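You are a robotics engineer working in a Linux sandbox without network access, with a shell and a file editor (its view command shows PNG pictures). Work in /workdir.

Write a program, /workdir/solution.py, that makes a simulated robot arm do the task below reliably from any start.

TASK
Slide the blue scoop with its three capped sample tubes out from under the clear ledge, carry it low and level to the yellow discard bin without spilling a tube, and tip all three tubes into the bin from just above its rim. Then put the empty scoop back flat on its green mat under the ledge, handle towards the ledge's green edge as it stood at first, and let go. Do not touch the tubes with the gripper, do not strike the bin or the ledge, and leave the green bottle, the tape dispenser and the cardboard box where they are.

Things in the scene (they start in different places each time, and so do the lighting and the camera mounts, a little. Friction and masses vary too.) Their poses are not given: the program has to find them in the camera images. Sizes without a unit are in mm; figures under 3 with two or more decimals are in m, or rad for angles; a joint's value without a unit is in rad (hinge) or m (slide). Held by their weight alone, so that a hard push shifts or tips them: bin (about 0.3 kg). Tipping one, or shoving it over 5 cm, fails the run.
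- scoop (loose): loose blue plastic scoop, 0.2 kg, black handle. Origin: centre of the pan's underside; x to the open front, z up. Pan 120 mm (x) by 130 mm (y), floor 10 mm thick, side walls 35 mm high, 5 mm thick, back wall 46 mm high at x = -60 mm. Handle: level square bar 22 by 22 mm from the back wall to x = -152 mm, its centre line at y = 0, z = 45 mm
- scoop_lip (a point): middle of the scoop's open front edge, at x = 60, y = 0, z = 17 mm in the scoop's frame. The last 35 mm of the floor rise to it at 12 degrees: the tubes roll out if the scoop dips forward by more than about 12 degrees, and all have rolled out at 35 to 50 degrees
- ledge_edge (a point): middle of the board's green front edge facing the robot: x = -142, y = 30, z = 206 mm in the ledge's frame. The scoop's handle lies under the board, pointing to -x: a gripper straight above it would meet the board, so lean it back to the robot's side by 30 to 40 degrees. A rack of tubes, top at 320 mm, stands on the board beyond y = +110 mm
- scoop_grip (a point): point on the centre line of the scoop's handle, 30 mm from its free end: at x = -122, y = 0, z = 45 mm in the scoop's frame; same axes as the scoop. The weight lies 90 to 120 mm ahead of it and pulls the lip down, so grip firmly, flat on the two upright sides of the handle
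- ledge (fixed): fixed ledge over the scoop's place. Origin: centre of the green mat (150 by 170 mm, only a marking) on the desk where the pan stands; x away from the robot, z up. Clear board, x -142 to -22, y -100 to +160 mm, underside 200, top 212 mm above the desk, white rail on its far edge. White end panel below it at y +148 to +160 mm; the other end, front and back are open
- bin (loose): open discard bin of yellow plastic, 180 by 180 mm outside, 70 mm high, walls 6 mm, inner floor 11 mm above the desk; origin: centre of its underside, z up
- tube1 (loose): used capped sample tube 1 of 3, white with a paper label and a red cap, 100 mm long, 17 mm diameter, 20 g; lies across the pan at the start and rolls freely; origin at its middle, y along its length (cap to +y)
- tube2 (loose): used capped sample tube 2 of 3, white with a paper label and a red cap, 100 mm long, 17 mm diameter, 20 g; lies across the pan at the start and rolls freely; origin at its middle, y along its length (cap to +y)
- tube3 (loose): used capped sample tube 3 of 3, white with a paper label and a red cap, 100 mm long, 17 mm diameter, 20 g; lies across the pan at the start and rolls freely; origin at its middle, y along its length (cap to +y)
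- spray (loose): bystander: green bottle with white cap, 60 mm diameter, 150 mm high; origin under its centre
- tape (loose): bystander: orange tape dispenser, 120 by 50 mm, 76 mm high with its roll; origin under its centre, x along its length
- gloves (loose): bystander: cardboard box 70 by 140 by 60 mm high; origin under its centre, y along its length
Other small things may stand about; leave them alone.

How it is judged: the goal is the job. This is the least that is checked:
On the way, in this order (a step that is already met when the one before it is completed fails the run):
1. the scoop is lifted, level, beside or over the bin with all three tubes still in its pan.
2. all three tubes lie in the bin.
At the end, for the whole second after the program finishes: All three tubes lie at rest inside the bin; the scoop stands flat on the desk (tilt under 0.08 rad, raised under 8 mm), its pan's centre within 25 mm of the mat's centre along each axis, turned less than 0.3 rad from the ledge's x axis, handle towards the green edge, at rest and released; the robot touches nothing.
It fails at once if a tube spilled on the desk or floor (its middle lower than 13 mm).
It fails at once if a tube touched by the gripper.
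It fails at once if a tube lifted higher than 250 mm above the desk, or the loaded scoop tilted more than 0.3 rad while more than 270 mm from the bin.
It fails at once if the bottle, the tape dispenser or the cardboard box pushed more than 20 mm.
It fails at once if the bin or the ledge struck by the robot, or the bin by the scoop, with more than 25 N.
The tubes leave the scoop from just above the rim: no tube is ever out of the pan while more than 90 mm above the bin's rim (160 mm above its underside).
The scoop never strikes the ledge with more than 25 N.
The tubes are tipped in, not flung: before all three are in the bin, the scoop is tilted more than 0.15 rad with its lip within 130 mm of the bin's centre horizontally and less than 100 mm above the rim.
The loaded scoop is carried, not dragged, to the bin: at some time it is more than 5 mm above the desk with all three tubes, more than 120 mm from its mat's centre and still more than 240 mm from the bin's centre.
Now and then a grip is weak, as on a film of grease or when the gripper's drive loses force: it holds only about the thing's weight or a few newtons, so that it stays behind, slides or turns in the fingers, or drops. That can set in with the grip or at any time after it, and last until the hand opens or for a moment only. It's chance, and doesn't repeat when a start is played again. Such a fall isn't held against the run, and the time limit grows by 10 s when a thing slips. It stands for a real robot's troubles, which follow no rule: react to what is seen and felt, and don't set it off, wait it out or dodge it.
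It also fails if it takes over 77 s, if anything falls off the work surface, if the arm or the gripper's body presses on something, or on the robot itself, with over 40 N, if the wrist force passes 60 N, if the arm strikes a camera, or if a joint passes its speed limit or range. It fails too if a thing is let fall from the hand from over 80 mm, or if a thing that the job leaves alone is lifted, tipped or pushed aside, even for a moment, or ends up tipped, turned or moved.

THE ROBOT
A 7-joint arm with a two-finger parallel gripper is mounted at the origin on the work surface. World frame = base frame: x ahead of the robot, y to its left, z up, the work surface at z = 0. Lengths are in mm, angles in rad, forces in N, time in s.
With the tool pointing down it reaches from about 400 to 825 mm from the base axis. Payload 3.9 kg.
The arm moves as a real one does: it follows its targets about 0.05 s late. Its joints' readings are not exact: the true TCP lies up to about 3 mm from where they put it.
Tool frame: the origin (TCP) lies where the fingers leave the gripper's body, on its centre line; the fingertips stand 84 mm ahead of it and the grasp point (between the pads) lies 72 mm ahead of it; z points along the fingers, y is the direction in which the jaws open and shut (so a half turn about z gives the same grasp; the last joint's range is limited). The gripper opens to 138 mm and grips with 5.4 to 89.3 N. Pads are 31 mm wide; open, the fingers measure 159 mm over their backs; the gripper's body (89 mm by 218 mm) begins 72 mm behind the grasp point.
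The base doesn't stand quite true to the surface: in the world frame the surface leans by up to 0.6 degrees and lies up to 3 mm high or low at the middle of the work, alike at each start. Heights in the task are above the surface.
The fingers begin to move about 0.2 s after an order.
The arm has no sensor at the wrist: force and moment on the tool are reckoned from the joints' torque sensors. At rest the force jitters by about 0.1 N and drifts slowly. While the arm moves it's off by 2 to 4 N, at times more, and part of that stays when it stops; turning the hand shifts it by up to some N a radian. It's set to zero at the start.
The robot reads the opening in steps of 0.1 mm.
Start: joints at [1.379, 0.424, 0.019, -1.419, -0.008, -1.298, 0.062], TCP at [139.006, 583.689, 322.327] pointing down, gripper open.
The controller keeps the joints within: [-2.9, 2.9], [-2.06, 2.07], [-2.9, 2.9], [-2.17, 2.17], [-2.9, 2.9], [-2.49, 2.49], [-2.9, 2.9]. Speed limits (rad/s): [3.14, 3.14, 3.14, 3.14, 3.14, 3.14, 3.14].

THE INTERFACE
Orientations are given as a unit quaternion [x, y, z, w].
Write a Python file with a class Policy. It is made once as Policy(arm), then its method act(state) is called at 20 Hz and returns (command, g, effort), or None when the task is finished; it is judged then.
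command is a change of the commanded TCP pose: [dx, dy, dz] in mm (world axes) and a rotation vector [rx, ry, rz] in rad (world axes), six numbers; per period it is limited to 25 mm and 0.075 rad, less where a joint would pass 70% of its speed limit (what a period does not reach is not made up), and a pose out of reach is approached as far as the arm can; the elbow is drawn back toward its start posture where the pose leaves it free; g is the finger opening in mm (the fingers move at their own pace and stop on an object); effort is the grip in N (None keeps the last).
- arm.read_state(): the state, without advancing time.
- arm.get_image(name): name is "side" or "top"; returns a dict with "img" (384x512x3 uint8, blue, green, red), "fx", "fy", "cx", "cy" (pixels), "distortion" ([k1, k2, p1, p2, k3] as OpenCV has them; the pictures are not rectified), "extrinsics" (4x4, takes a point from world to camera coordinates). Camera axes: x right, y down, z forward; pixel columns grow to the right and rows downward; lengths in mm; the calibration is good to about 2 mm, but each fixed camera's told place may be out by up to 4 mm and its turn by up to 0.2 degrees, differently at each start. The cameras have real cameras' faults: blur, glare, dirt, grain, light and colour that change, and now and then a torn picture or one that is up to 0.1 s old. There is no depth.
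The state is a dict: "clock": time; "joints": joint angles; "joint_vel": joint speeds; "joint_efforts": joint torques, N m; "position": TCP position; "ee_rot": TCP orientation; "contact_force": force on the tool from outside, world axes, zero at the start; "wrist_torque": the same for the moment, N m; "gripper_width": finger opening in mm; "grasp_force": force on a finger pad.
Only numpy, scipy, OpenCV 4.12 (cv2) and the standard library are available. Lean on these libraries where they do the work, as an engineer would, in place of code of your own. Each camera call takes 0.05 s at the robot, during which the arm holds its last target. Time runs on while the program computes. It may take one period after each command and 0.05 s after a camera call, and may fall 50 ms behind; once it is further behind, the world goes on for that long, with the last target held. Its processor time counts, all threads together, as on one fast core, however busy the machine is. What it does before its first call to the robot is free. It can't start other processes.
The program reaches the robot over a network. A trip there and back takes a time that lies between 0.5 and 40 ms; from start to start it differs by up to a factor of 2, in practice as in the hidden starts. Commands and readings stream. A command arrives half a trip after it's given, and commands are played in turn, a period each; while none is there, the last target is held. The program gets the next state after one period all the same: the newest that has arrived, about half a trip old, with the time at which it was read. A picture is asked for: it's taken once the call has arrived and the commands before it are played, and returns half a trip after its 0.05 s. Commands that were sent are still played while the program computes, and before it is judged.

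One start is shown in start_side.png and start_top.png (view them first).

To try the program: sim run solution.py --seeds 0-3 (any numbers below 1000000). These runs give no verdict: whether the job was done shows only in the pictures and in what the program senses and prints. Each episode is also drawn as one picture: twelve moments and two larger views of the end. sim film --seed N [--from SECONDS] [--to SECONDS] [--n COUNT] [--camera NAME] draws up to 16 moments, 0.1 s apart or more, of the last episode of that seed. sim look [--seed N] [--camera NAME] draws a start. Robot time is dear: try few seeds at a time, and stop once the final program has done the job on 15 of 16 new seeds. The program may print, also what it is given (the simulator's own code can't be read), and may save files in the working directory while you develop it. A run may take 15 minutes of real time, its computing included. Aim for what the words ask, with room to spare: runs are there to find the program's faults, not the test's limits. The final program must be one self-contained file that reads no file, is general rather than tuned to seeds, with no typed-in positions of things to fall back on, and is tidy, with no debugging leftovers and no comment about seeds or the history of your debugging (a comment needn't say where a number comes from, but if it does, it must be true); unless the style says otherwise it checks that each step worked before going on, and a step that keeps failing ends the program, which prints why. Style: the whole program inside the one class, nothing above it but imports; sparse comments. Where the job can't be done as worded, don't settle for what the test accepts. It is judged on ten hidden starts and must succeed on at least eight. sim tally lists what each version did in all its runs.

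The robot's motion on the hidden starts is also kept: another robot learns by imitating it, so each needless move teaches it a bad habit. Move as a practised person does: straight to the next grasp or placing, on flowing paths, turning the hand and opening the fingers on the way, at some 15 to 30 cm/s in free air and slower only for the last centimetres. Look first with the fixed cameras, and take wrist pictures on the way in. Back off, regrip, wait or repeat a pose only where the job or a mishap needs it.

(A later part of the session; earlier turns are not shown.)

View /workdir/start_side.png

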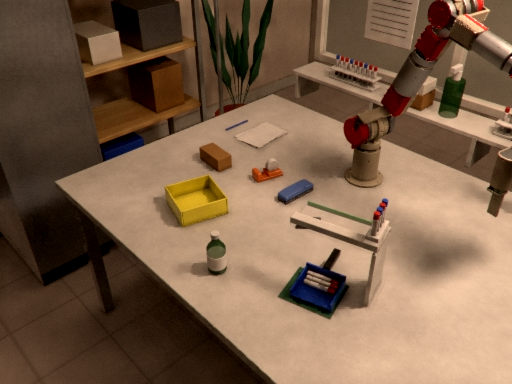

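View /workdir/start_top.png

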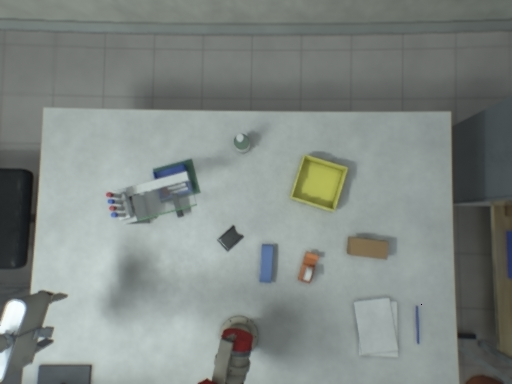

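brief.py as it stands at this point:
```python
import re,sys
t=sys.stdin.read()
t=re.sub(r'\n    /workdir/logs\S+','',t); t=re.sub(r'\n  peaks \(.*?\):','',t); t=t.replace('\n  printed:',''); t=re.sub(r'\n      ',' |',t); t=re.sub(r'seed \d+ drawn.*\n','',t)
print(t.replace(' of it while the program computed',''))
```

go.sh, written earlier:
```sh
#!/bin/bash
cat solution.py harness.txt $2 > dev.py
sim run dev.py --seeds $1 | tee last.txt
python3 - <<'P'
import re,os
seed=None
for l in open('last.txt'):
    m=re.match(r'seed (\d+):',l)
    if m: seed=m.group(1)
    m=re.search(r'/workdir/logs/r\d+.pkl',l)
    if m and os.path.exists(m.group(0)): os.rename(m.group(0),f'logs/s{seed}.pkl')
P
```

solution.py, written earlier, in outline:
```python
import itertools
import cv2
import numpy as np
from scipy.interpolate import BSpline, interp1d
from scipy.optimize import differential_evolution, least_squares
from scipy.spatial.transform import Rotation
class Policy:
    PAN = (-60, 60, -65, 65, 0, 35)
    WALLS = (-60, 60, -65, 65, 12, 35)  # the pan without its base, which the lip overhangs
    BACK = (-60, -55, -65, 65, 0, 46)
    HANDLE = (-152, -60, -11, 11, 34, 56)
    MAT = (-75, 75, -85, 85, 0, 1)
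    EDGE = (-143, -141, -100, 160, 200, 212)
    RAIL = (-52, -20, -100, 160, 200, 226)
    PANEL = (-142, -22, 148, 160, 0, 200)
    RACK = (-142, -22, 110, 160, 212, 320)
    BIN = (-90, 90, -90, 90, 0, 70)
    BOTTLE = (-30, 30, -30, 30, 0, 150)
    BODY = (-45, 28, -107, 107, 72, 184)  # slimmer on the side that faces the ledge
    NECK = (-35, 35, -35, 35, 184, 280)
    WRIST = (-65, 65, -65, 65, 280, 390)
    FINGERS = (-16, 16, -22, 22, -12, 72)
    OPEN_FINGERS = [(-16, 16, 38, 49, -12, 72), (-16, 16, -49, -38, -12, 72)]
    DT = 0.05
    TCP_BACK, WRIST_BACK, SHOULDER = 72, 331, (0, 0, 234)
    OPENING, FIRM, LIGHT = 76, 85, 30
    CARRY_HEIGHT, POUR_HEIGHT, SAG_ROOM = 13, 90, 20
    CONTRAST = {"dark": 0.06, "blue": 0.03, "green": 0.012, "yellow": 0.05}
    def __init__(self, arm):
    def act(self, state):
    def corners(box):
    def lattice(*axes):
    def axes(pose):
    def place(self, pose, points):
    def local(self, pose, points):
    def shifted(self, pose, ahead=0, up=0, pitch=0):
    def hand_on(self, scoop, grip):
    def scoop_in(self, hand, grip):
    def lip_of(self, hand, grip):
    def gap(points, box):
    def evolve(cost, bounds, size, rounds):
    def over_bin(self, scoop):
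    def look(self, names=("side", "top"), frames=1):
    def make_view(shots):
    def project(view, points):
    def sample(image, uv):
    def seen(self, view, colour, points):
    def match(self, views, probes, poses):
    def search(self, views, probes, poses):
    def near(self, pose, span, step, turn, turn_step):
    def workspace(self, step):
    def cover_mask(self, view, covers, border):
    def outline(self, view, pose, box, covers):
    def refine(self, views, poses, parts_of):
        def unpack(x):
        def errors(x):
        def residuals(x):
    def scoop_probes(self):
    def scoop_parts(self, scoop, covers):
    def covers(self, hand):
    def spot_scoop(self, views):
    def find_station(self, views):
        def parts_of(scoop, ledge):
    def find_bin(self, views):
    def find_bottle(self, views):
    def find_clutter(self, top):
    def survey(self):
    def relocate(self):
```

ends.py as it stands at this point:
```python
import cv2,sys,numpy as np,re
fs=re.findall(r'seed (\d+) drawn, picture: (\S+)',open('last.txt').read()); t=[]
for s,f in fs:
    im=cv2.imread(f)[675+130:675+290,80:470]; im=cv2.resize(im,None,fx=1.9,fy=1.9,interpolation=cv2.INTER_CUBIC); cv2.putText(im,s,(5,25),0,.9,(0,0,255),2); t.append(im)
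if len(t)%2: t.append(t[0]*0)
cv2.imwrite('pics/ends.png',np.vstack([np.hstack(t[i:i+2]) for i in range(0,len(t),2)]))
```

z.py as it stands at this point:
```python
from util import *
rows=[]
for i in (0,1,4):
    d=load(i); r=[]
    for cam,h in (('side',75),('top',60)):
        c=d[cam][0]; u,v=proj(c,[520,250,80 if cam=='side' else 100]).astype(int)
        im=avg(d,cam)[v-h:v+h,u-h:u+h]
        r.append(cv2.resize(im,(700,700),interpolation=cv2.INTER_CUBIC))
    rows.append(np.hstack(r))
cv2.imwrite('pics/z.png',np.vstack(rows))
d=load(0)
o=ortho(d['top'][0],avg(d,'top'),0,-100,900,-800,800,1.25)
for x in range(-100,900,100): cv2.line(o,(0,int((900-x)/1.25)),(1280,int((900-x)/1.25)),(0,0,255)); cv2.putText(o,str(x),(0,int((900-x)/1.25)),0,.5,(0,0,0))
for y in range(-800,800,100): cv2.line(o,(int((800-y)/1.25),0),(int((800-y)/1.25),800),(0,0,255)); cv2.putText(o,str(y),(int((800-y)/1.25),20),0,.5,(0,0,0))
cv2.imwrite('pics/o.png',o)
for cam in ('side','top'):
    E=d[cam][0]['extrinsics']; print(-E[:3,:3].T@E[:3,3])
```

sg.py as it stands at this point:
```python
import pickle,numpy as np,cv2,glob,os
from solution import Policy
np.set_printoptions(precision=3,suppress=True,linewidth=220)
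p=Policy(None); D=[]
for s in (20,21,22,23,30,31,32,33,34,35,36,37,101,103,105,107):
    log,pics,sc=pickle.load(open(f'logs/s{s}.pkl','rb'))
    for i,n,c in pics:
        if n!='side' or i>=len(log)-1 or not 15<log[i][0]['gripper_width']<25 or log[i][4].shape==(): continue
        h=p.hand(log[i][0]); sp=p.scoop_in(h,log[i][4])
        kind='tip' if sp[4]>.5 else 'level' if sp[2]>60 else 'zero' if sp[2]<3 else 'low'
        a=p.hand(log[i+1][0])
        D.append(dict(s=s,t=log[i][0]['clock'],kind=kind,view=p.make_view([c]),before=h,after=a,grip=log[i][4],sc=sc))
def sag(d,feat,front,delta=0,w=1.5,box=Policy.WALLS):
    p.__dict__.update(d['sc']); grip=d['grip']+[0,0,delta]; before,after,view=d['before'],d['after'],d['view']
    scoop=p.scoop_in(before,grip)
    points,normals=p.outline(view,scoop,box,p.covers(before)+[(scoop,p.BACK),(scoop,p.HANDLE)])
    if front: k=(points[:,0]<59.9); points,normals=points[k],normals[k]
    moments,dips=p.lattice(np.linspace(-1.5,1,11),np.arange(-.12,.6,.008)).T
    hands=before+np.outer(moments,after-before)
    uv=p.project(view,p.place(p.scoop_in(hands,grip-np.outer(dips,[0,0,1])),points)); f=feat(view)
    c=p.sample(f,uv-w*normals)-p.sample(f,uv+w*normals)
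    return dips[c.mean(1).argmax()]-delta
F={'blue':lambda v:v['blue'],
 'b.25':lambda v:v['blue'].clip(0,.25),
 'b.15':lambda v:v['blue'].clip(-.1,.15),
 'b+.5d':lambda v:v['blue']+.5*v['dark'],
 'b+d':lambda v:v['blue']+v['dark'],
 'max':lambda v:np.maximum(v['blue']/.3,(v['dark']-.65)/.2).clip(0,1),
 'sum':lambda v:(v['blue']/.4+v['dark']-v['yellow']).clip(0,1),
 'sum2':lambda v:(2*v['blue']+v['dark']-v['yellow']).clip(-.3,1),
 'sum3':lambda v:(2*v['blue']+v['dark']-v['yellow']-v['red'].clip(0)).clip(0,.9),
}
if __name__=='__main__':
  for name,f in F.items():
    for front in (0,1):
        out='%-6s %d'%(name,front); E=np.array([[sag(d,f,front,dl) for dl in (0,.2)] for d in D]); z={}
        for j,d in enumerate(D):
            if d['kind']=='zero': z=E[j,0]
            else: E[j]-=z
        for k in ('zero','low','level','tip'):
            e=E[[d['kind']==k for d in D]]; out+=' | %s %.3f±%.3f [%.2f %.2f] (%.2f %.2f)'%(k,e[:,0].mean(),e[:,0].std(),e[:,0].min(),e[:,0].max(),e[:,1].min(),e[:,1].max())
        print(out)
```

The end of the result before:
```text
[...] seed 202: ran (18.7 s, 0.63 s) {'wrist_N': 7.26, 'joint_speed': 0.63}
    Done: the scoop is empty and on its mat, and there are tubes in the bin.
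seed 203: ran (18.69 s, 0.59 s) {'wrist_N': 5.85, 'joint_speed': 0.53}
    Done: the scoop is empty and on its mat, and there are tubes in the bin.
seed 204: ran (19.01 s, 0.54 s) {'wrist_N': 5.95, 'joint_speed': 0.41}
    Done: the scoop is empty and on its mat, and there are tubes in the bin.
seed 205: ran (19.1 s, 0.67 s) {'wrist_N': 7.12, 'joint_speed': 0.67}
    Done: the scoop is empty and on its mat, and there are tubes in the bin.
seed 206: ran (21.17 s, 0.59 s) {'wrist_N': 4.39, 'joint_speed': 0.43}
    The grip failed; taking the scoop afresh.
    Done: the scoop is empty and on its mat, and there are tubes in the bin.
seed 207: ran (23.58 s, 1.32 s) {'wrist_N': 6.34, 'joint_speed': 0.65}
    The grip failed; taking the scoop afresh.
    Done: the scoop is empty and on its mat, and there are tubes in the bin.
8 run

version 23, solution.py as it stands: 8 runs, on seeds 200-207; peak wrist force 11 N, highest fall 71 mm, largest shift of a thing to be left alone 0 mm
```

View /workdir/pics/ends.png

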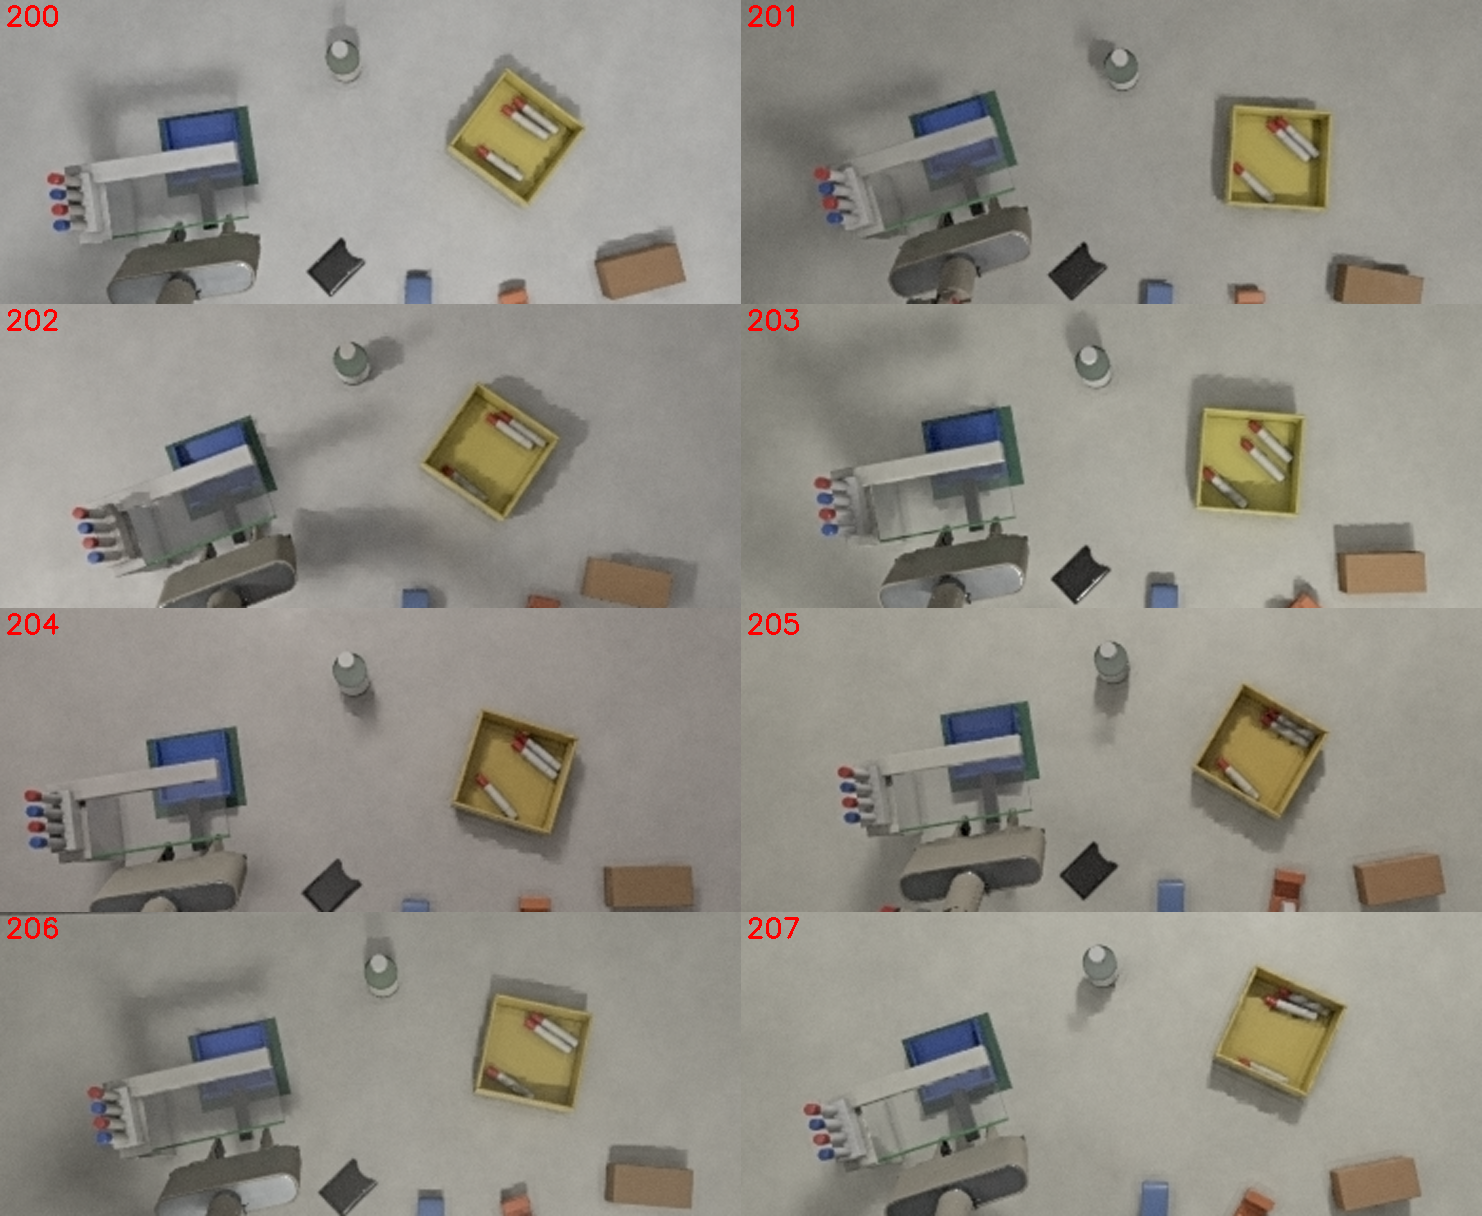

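```bash
cd /workdir && grep drawn last.txt | sed -n '1p;8p'; for s in 200 207 201 206; do sim film --seed $s --from 4 --to 10 --n 16 --camera side; done | tee f.txt; python3 - <<'P'
import cv2,numpy as np,re
fs=re.findall(r'picture: (\S+)',open('f.txt').read()); rows=[]
for f in fs:
    im=cv2.imread(f)
    def cell(k):
        c=im[225*(k//4):225*(k//4+1),300*(k%4):300*(k%4+1)]; o=cv2.resize(c[105:200,125:225],None,fx=1.85,fy=1.85,interpolation=cv2.INTER_CUBIC); o[:14,:60]=c[:14,:60]; return o
    rows+= [np.hstack([cell(k) for k in ks]) for ks in (range(8),range(8,16))]
cv2.imwrite('pics/o.png',np.vstack(rows))
P
```

View /workdir/pics/o.png

```text
seed 200 drawn, picture: /workdir/pics/film_71_200.png
seed 207 drawn, picture: /workdir/pics/film_71_207.png
picture: /workdir/pics/part_11_200.png
picture: /workdir/pics/part_12_207.png
picture: /workdir/pics/part_13_201.png
picture: /workdir/pics/part_14_206.png
```

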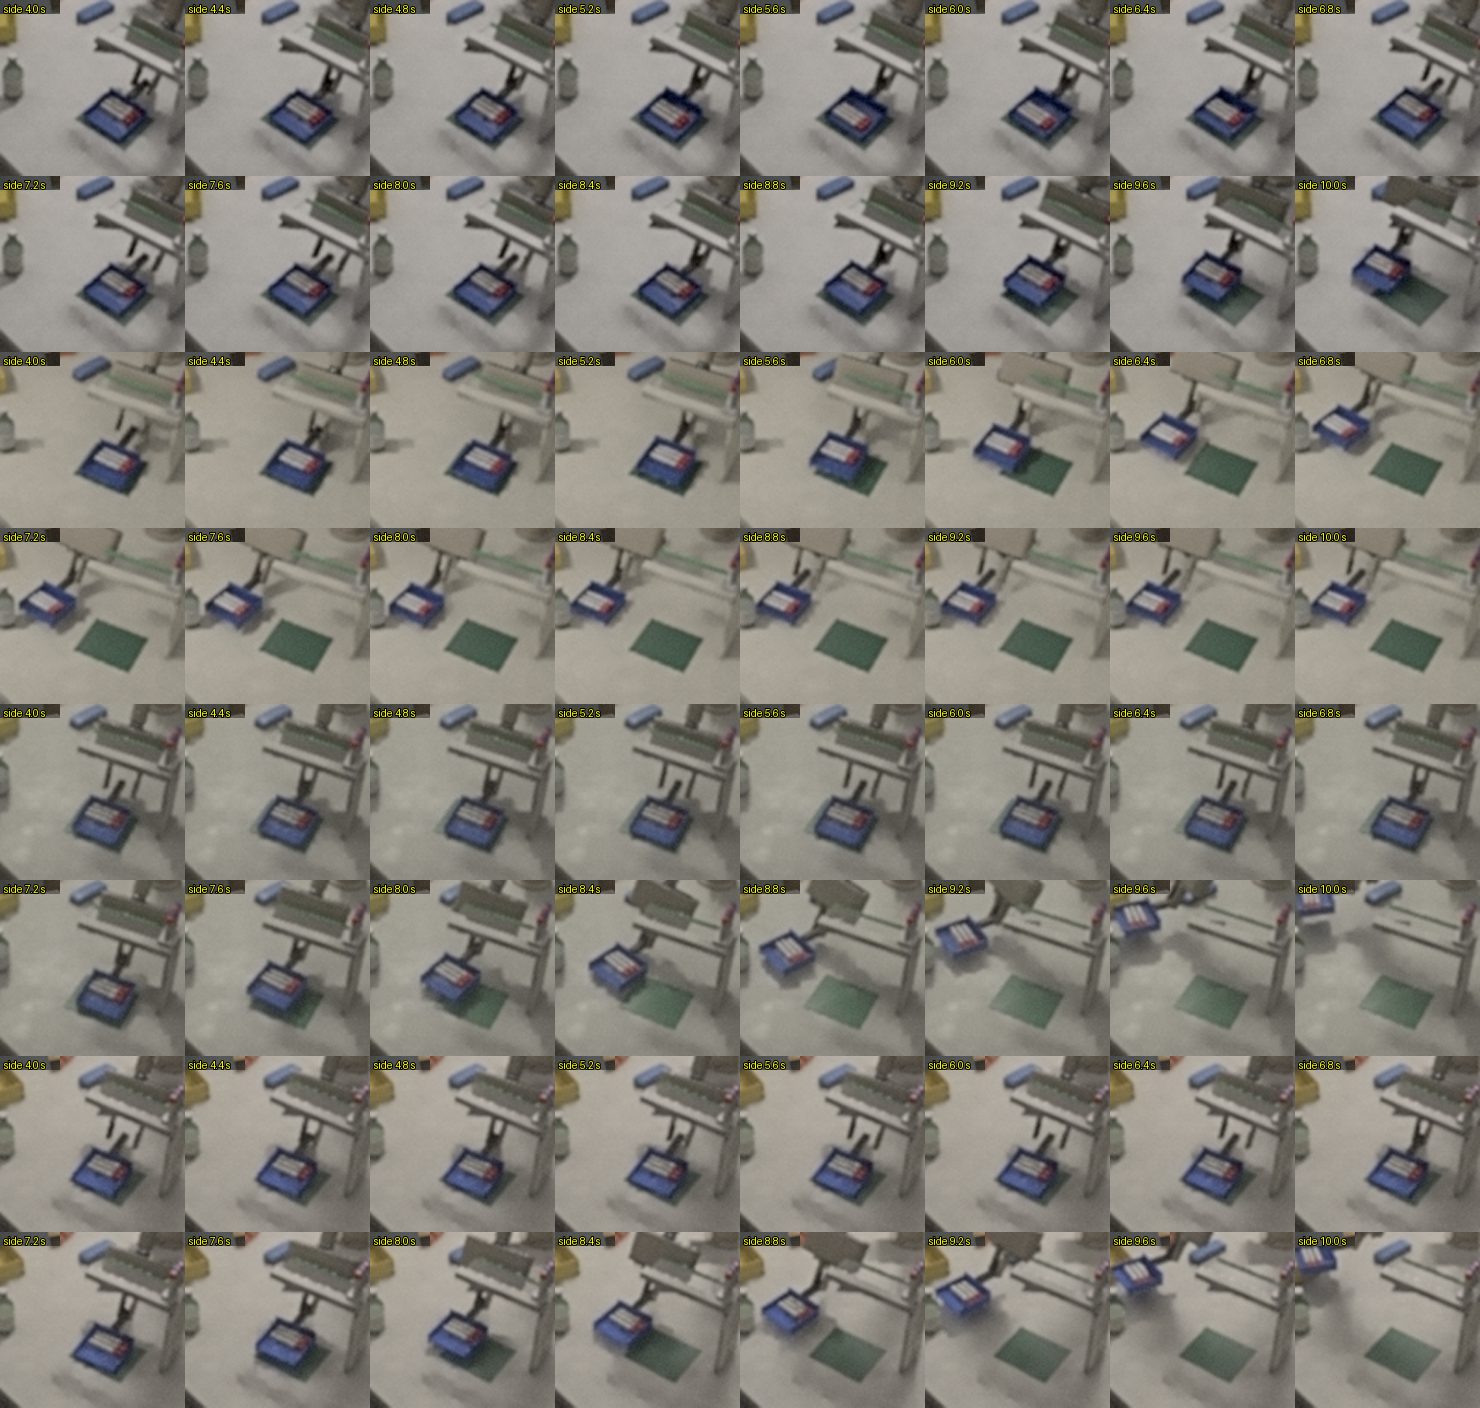

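```bash
cd /workdir && ./go.sh 207 | python3 brief.py | cut -c1-900
```

```text
seed 207: ran (23.57 s, 1.31 s) {'wrist_N': 6.34, 'joint_speed': 0.65} |station [585.02, 260.53, 0.31] [ 7.2 -0.1] -0.05 True |4.5 sag 0.04 z 0 |5.2 sag 0.01 z 10 |6.4 sag 0.06 z 17
    The grip failed; taking the scoop afresh. |6.6 slipped by 0.08 |8.7 relocated [629.19, 15.48, 0.0, 0.27, 0.0] |10.2 sag 0.03 z 0 |10.9 sag 0.01 z 11 |15.3 sag 0.00 z 125 |17.3 sag 0.02 z 110 |caps 48 False max -0.33 med -0.63 |station [584.66, 260.62, 0.31] [4.8 0.8] -0.01 True |caps 80 True max 0.31 med 0.08
    Done: the scoop is empty and on its mat, and there are tubes in the bin.
1 run
```

```bash
cd /workdir && export OMP_NUM_THREADS=1; python3 - <<'P'
import pickle,numpy as np,cv2
from solution import Policy
p=Policy(None); rows=[]
for s,tmax in ((207,7),(40,7),(25,8),(24,7),(35,7)):
    log,pics,sc=pickle.load(open(f'logs/s{s}.pkl','rb')); row=[]
    for i,n,c in pics:
        l=log[min(i,len(log)-1)]; h=p.hand(l[0])
        if n=='side' and l[0]['clock']<tmax and l[0]['gripper_width']<25:
            K=np.array([[c['fx'],0,c['cx']],[0,c['fy'],c['cy']],[0,0,1]]); im=cv2.undistort(c['img'],K,np.array(c['distortion'])); v={'P':K@c['extrinsics'][:3]}
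            sp=p.scoop_in(h,l[4]); u=p.project(v,p.place(sp,[[-30,0,20]]))[0].astype(int); x0,y0=u-[45,30]
            cr=cv2.resize(im[y0:y0+70,x0:x0+90],None,fx=4,fy=4,interpolation=cv2.INTER_CUBIC)
            for b in (p.WALLS,p.HANDLE):
                q=(p.project(v,p.place(sp,p.corners(b)))-[x0,y0]+.5)*4
                cv2.polylines(cr,[cv2.convexHull(q.astype(np.int32))],True,(0,0,255))
            cv2.putText(cr,'%d %.1f z%.0f'%(s,l[0]['clock'],sp[2]),(5,20),0,.7,(255,255,255),2); row.append(cr)
    row=(row+[row[0]*0]*4)[:4]; rows.append(np.hstack(row))
cv2.imwrite('pics/o.png',np.vstack(rows))
P
```

View /workdir/pics/o.png

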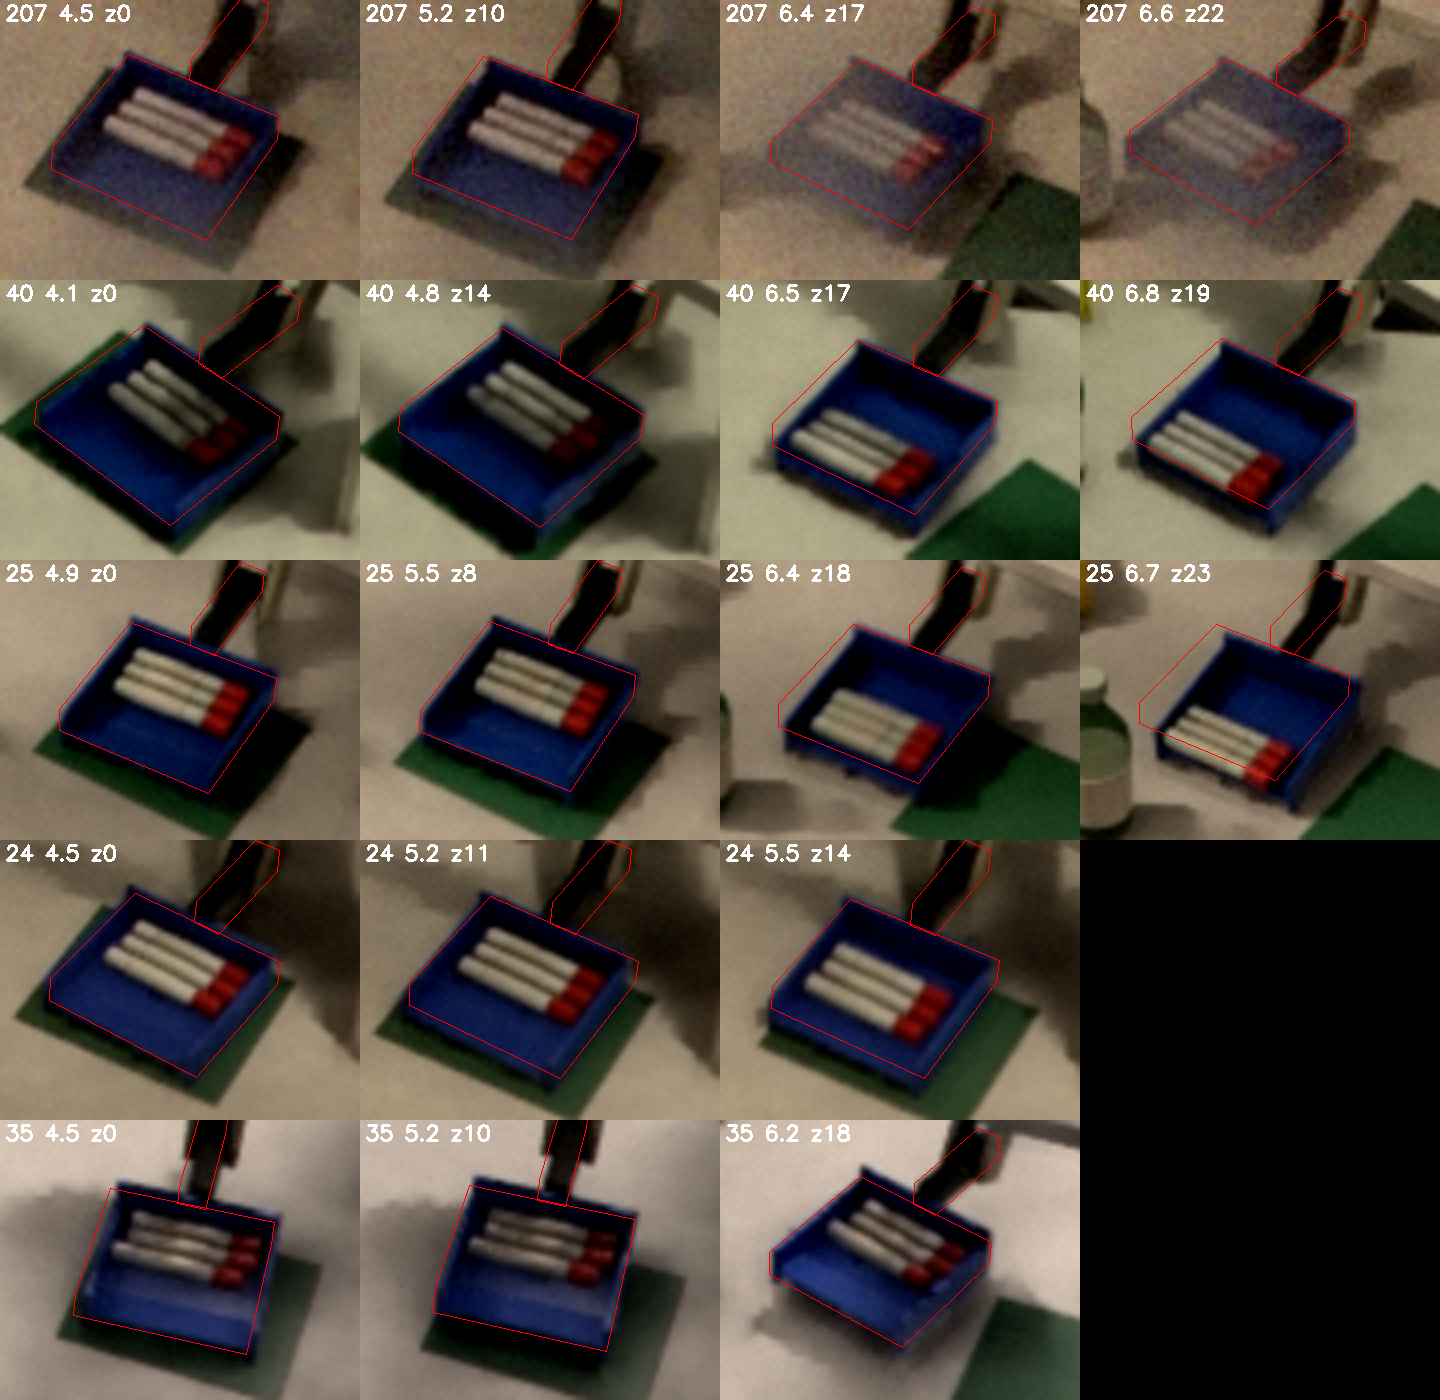

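```bash
cd /workdir && sim run solution.py --seeds 208-215 | tee last.txt | python3 brief.py | cut -c1-400; cp last.txt final_b.txt; python3 ends.py; sim tally | tail -3
```

View /workdir/pics/ends.png

```text
seed 208: ran (21.92 s, 0.81 s) {'wrist_N': 5.21, 'joint_speed': 0.35}
    The grip failed; taking the scoop afresh.
    Done: the scoop is empty and on its mat, and there are tubes in the bin.
seed 209: ran (20.4 s, 0.65 s) {'wrist_N': 5.85, 'joint_speed': 0.62}
    Done: the scoop is empty and on its mat, and there are tubes in the bin.
seed 210: ran (18.44 s, 0.61 s) {'wrist_N': 6.06, 'joint_speed': 0.38}
    Done: the scoop is empty and on its mat, and there are tubes in the bin.
seed 211: ran (18.32 s, 0.66 s) {'wrist_N': 9.97, 'joint_speed': 0.41}
    Done: the scoop is empty and on its mat, and there are tubes in the bin.
seed 212: ran (23.11 s, 1.38 s) {'wrist_N': 6.63, 'joint_speed': 0.36}
    The grip failed; taking the scoop afresh.
    Done: the scoop is empty and on its mat, and there are tubes in the bin.
seed 213: ran (19.14 s, 0.59 s) {'wrist_N': 5.37, 'joint_speed': 0.56}
    Done: the scoop is empty and on its mat, and there are tubes in the bin.
seed 214: ran (19.92 s, 0.82 s) {'wrist_N': 8.57, 'joint_speed': 0.54}
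    Done: the scoop is empty and on its mat, and there are tubes in the bin.
seed 215: ran (18.42 s, 0.66 s) {'wrist_N': 6.2, 'joint_speed': 0.51}
    Done: the scoop is empty and on its mat, and there are tubes in the bin.
8 run

version 22, dev.py: 1 runs, on seeds 103; peak wrist force 11 N, highest fall 71 mm, largest shift of a thing to be left alone 0 mm
version 23, solution.py as it stands: 16 runs, on seeds 200-215; peak wrist force 11 N, highest fall 71 mm, largest shift of a thing to be left alone 0 mm
version 24, dev.py: 1 runs, on seeds 207; peak wrist force 6 N, highest fall 66 mm, largest shift of a thing to be left alone 0 mm
```

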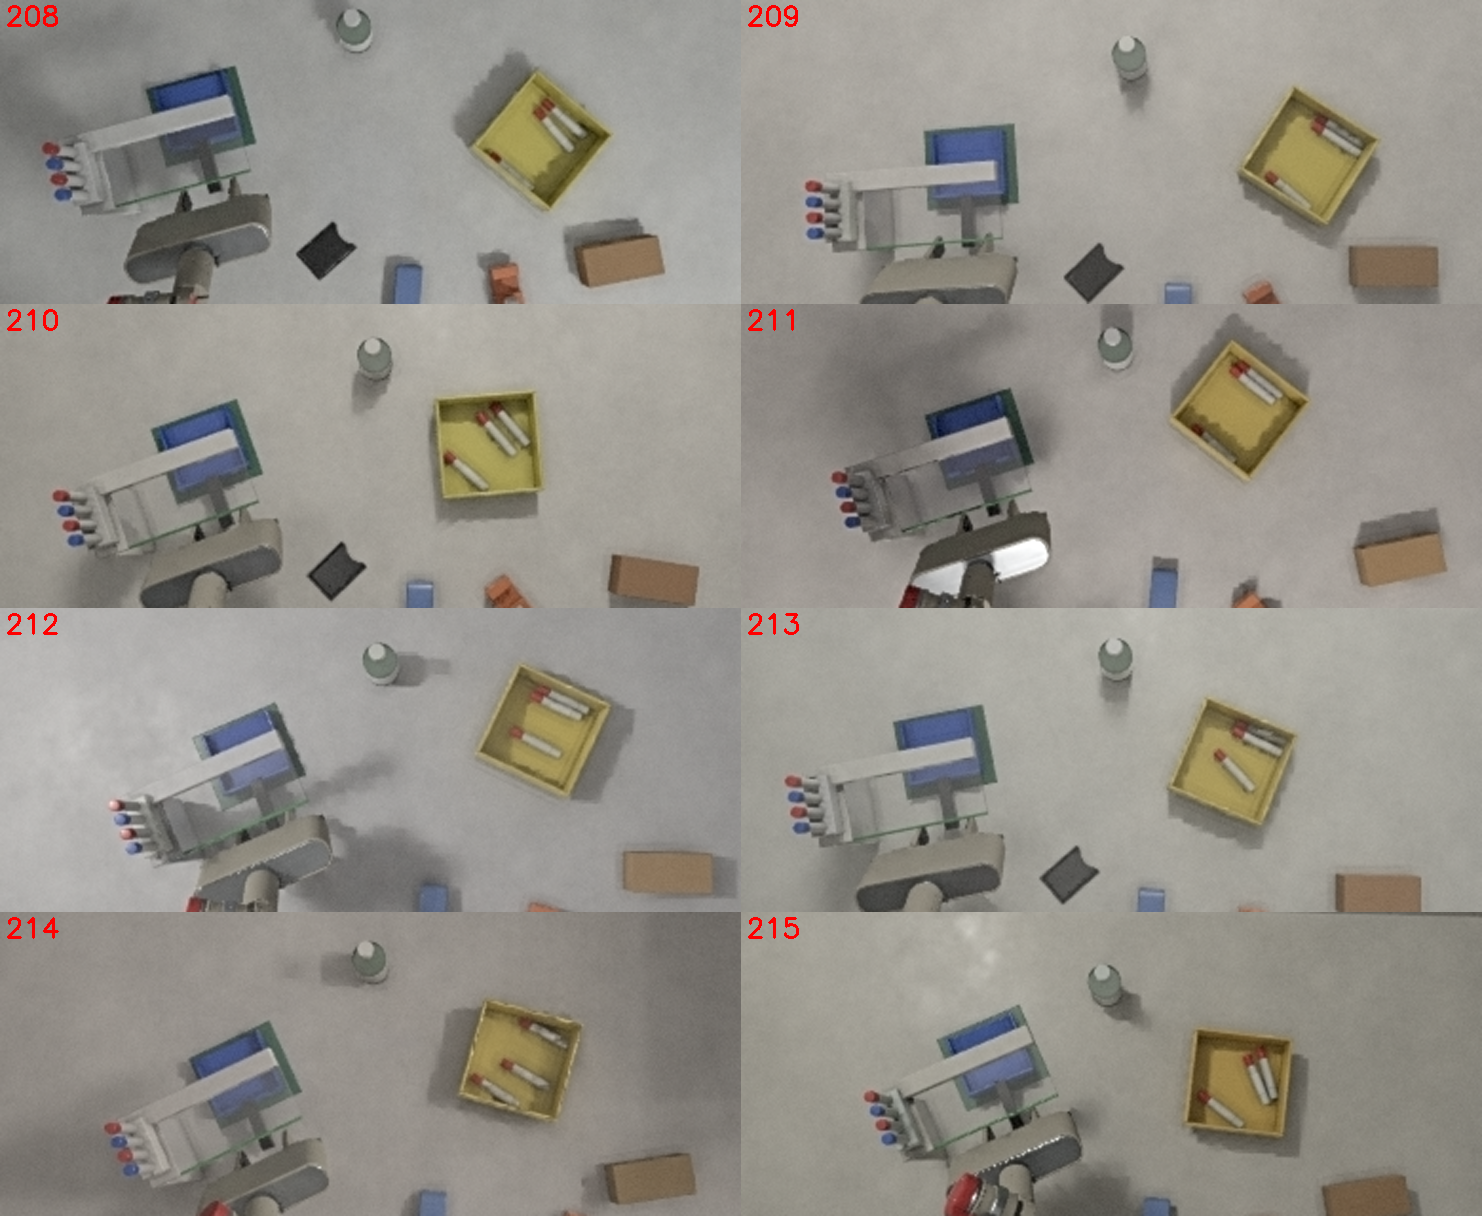

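```bash
cd /workdir && for s in 208 212; do sim film --seed $s --from 4 --to 10 --n 16 --camera side; done > f.txt; python3 - <<'P'
import cv2,numpy as np,re
def cen(c):
    h=cv2.cvtColor(c,cv2.COLOR_BGR2HSV); m=((h[...,0]>19)&(h[...,0]<35)&(h[...,1]>105)).astype(np.uint8); m[:95]=0; m[:,:80]=0; m[:,175:]=0; m[165:]=0
    m=cv2.morphologyEx(m,cv2.MORPH_CLOSE,np.ones((9,9))); n,l,st,ce=cv2.connectedComponentsWithStats(m); k=1+st[1:,4].argmax(); return ce[k],st[k,2]
for s,f in re.findall(r'seed (\d+) drawn, picture: (\S+)',open('final_a.txt').read()+open('final_b.txt').read())+[('107 (dragged)','pics/film_57_107.png')]:
    im=cv2.imread(f); (a,w),(b,_)=cen(im[:225,:300]),cen(im[450:675,900:1200]); print(s,'shift px %.1f of bin width %d px'%(np.linalg.norm(a-b),w))
rows=[]
for f in re.findall(r'picture: (\S+)',open('f.txt').read()):
    im=cv2.imread(f)
    def cell(k):
        c=im[225*(k//4):225*(k//4+1),300*(k%4):300*(k%4+1)]; o=cv2.resize(c[105:200,125:225],None,fx=1.85,fy=1.85,interpolation=cv2.INTER_CUBIC); o[:14,:60]=c[:14,:60]; return o
    rows+= [np.hstack([cell(k) for k in ks]) for ks in (range(8),range(8,16))]
cv2.imwrite('pics/o.png',np.vstack(rows))
P
grep -n "print\|open(" solution.py; head -10 solution.py; wc -l solution.py
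```

View /workdir/pics/o.png

```text
200 shift px 0.1 of bin width 27 px
201 shift px 1.3 of bin width 32 px
202 shift px 0.9 of bin width 28 px
203 shift px 0.2 of bin width 34 px
204 shift px 0.2 of bin width 33 px
205 shift px 0.3 of bin width 30 px
206 shift px 1.3 of bin width 31 px
207 shift px 0.5 of bin width 30 px
208 shift px 0.2 of bin width 26 px
209 shift px 0.7 of bin width 26 px
210 shift px 0.0 of bin width 37 px
211 shift px 0.3 of bin width 28 px
212 shift px 1.0 of bin width 29 px
213 shift px 0.9 of bin width 32 px
214 shift px 0.0 of bin width 33 px
215 shift px 2.3 of bin width 29 px
107 (dragged) shift px 23.7 of bin width 28 px
53:            print("Stopped:", reason)
590:                print("The grip failed; taking the scoop afresh.")
738:            print("Done: the scoop is empty and on its mat, and there are tubes in the bin.")
740:            print("The scoop is empty and on its mat, but no tube is to be seen in the bin.")
import itertools

import cv2
import numpy as np
from scipy.interpolate import BSpline, interp1d
from scipy.optimize import differential_evolution, least_squares
from scipy.spatial.transform import Rotation


class Policy:
741 solution.py
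```

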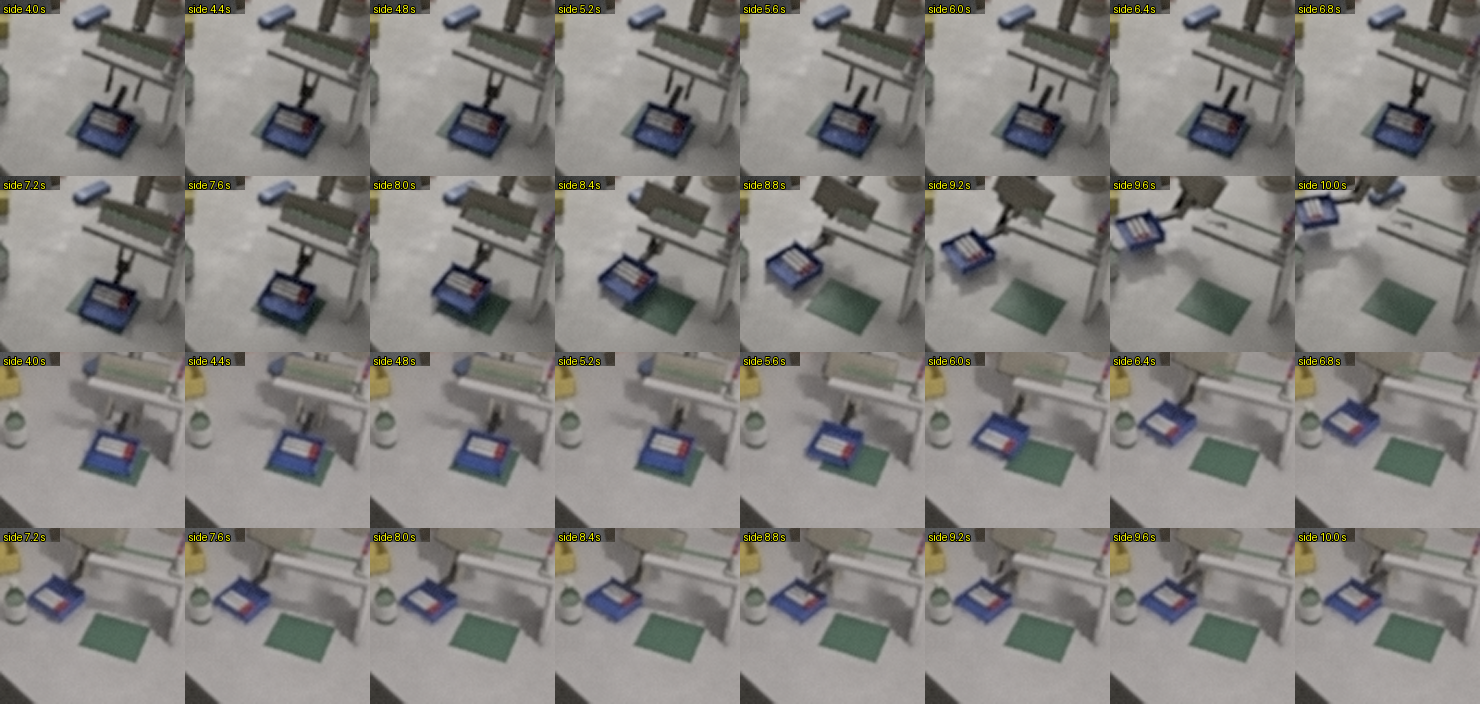

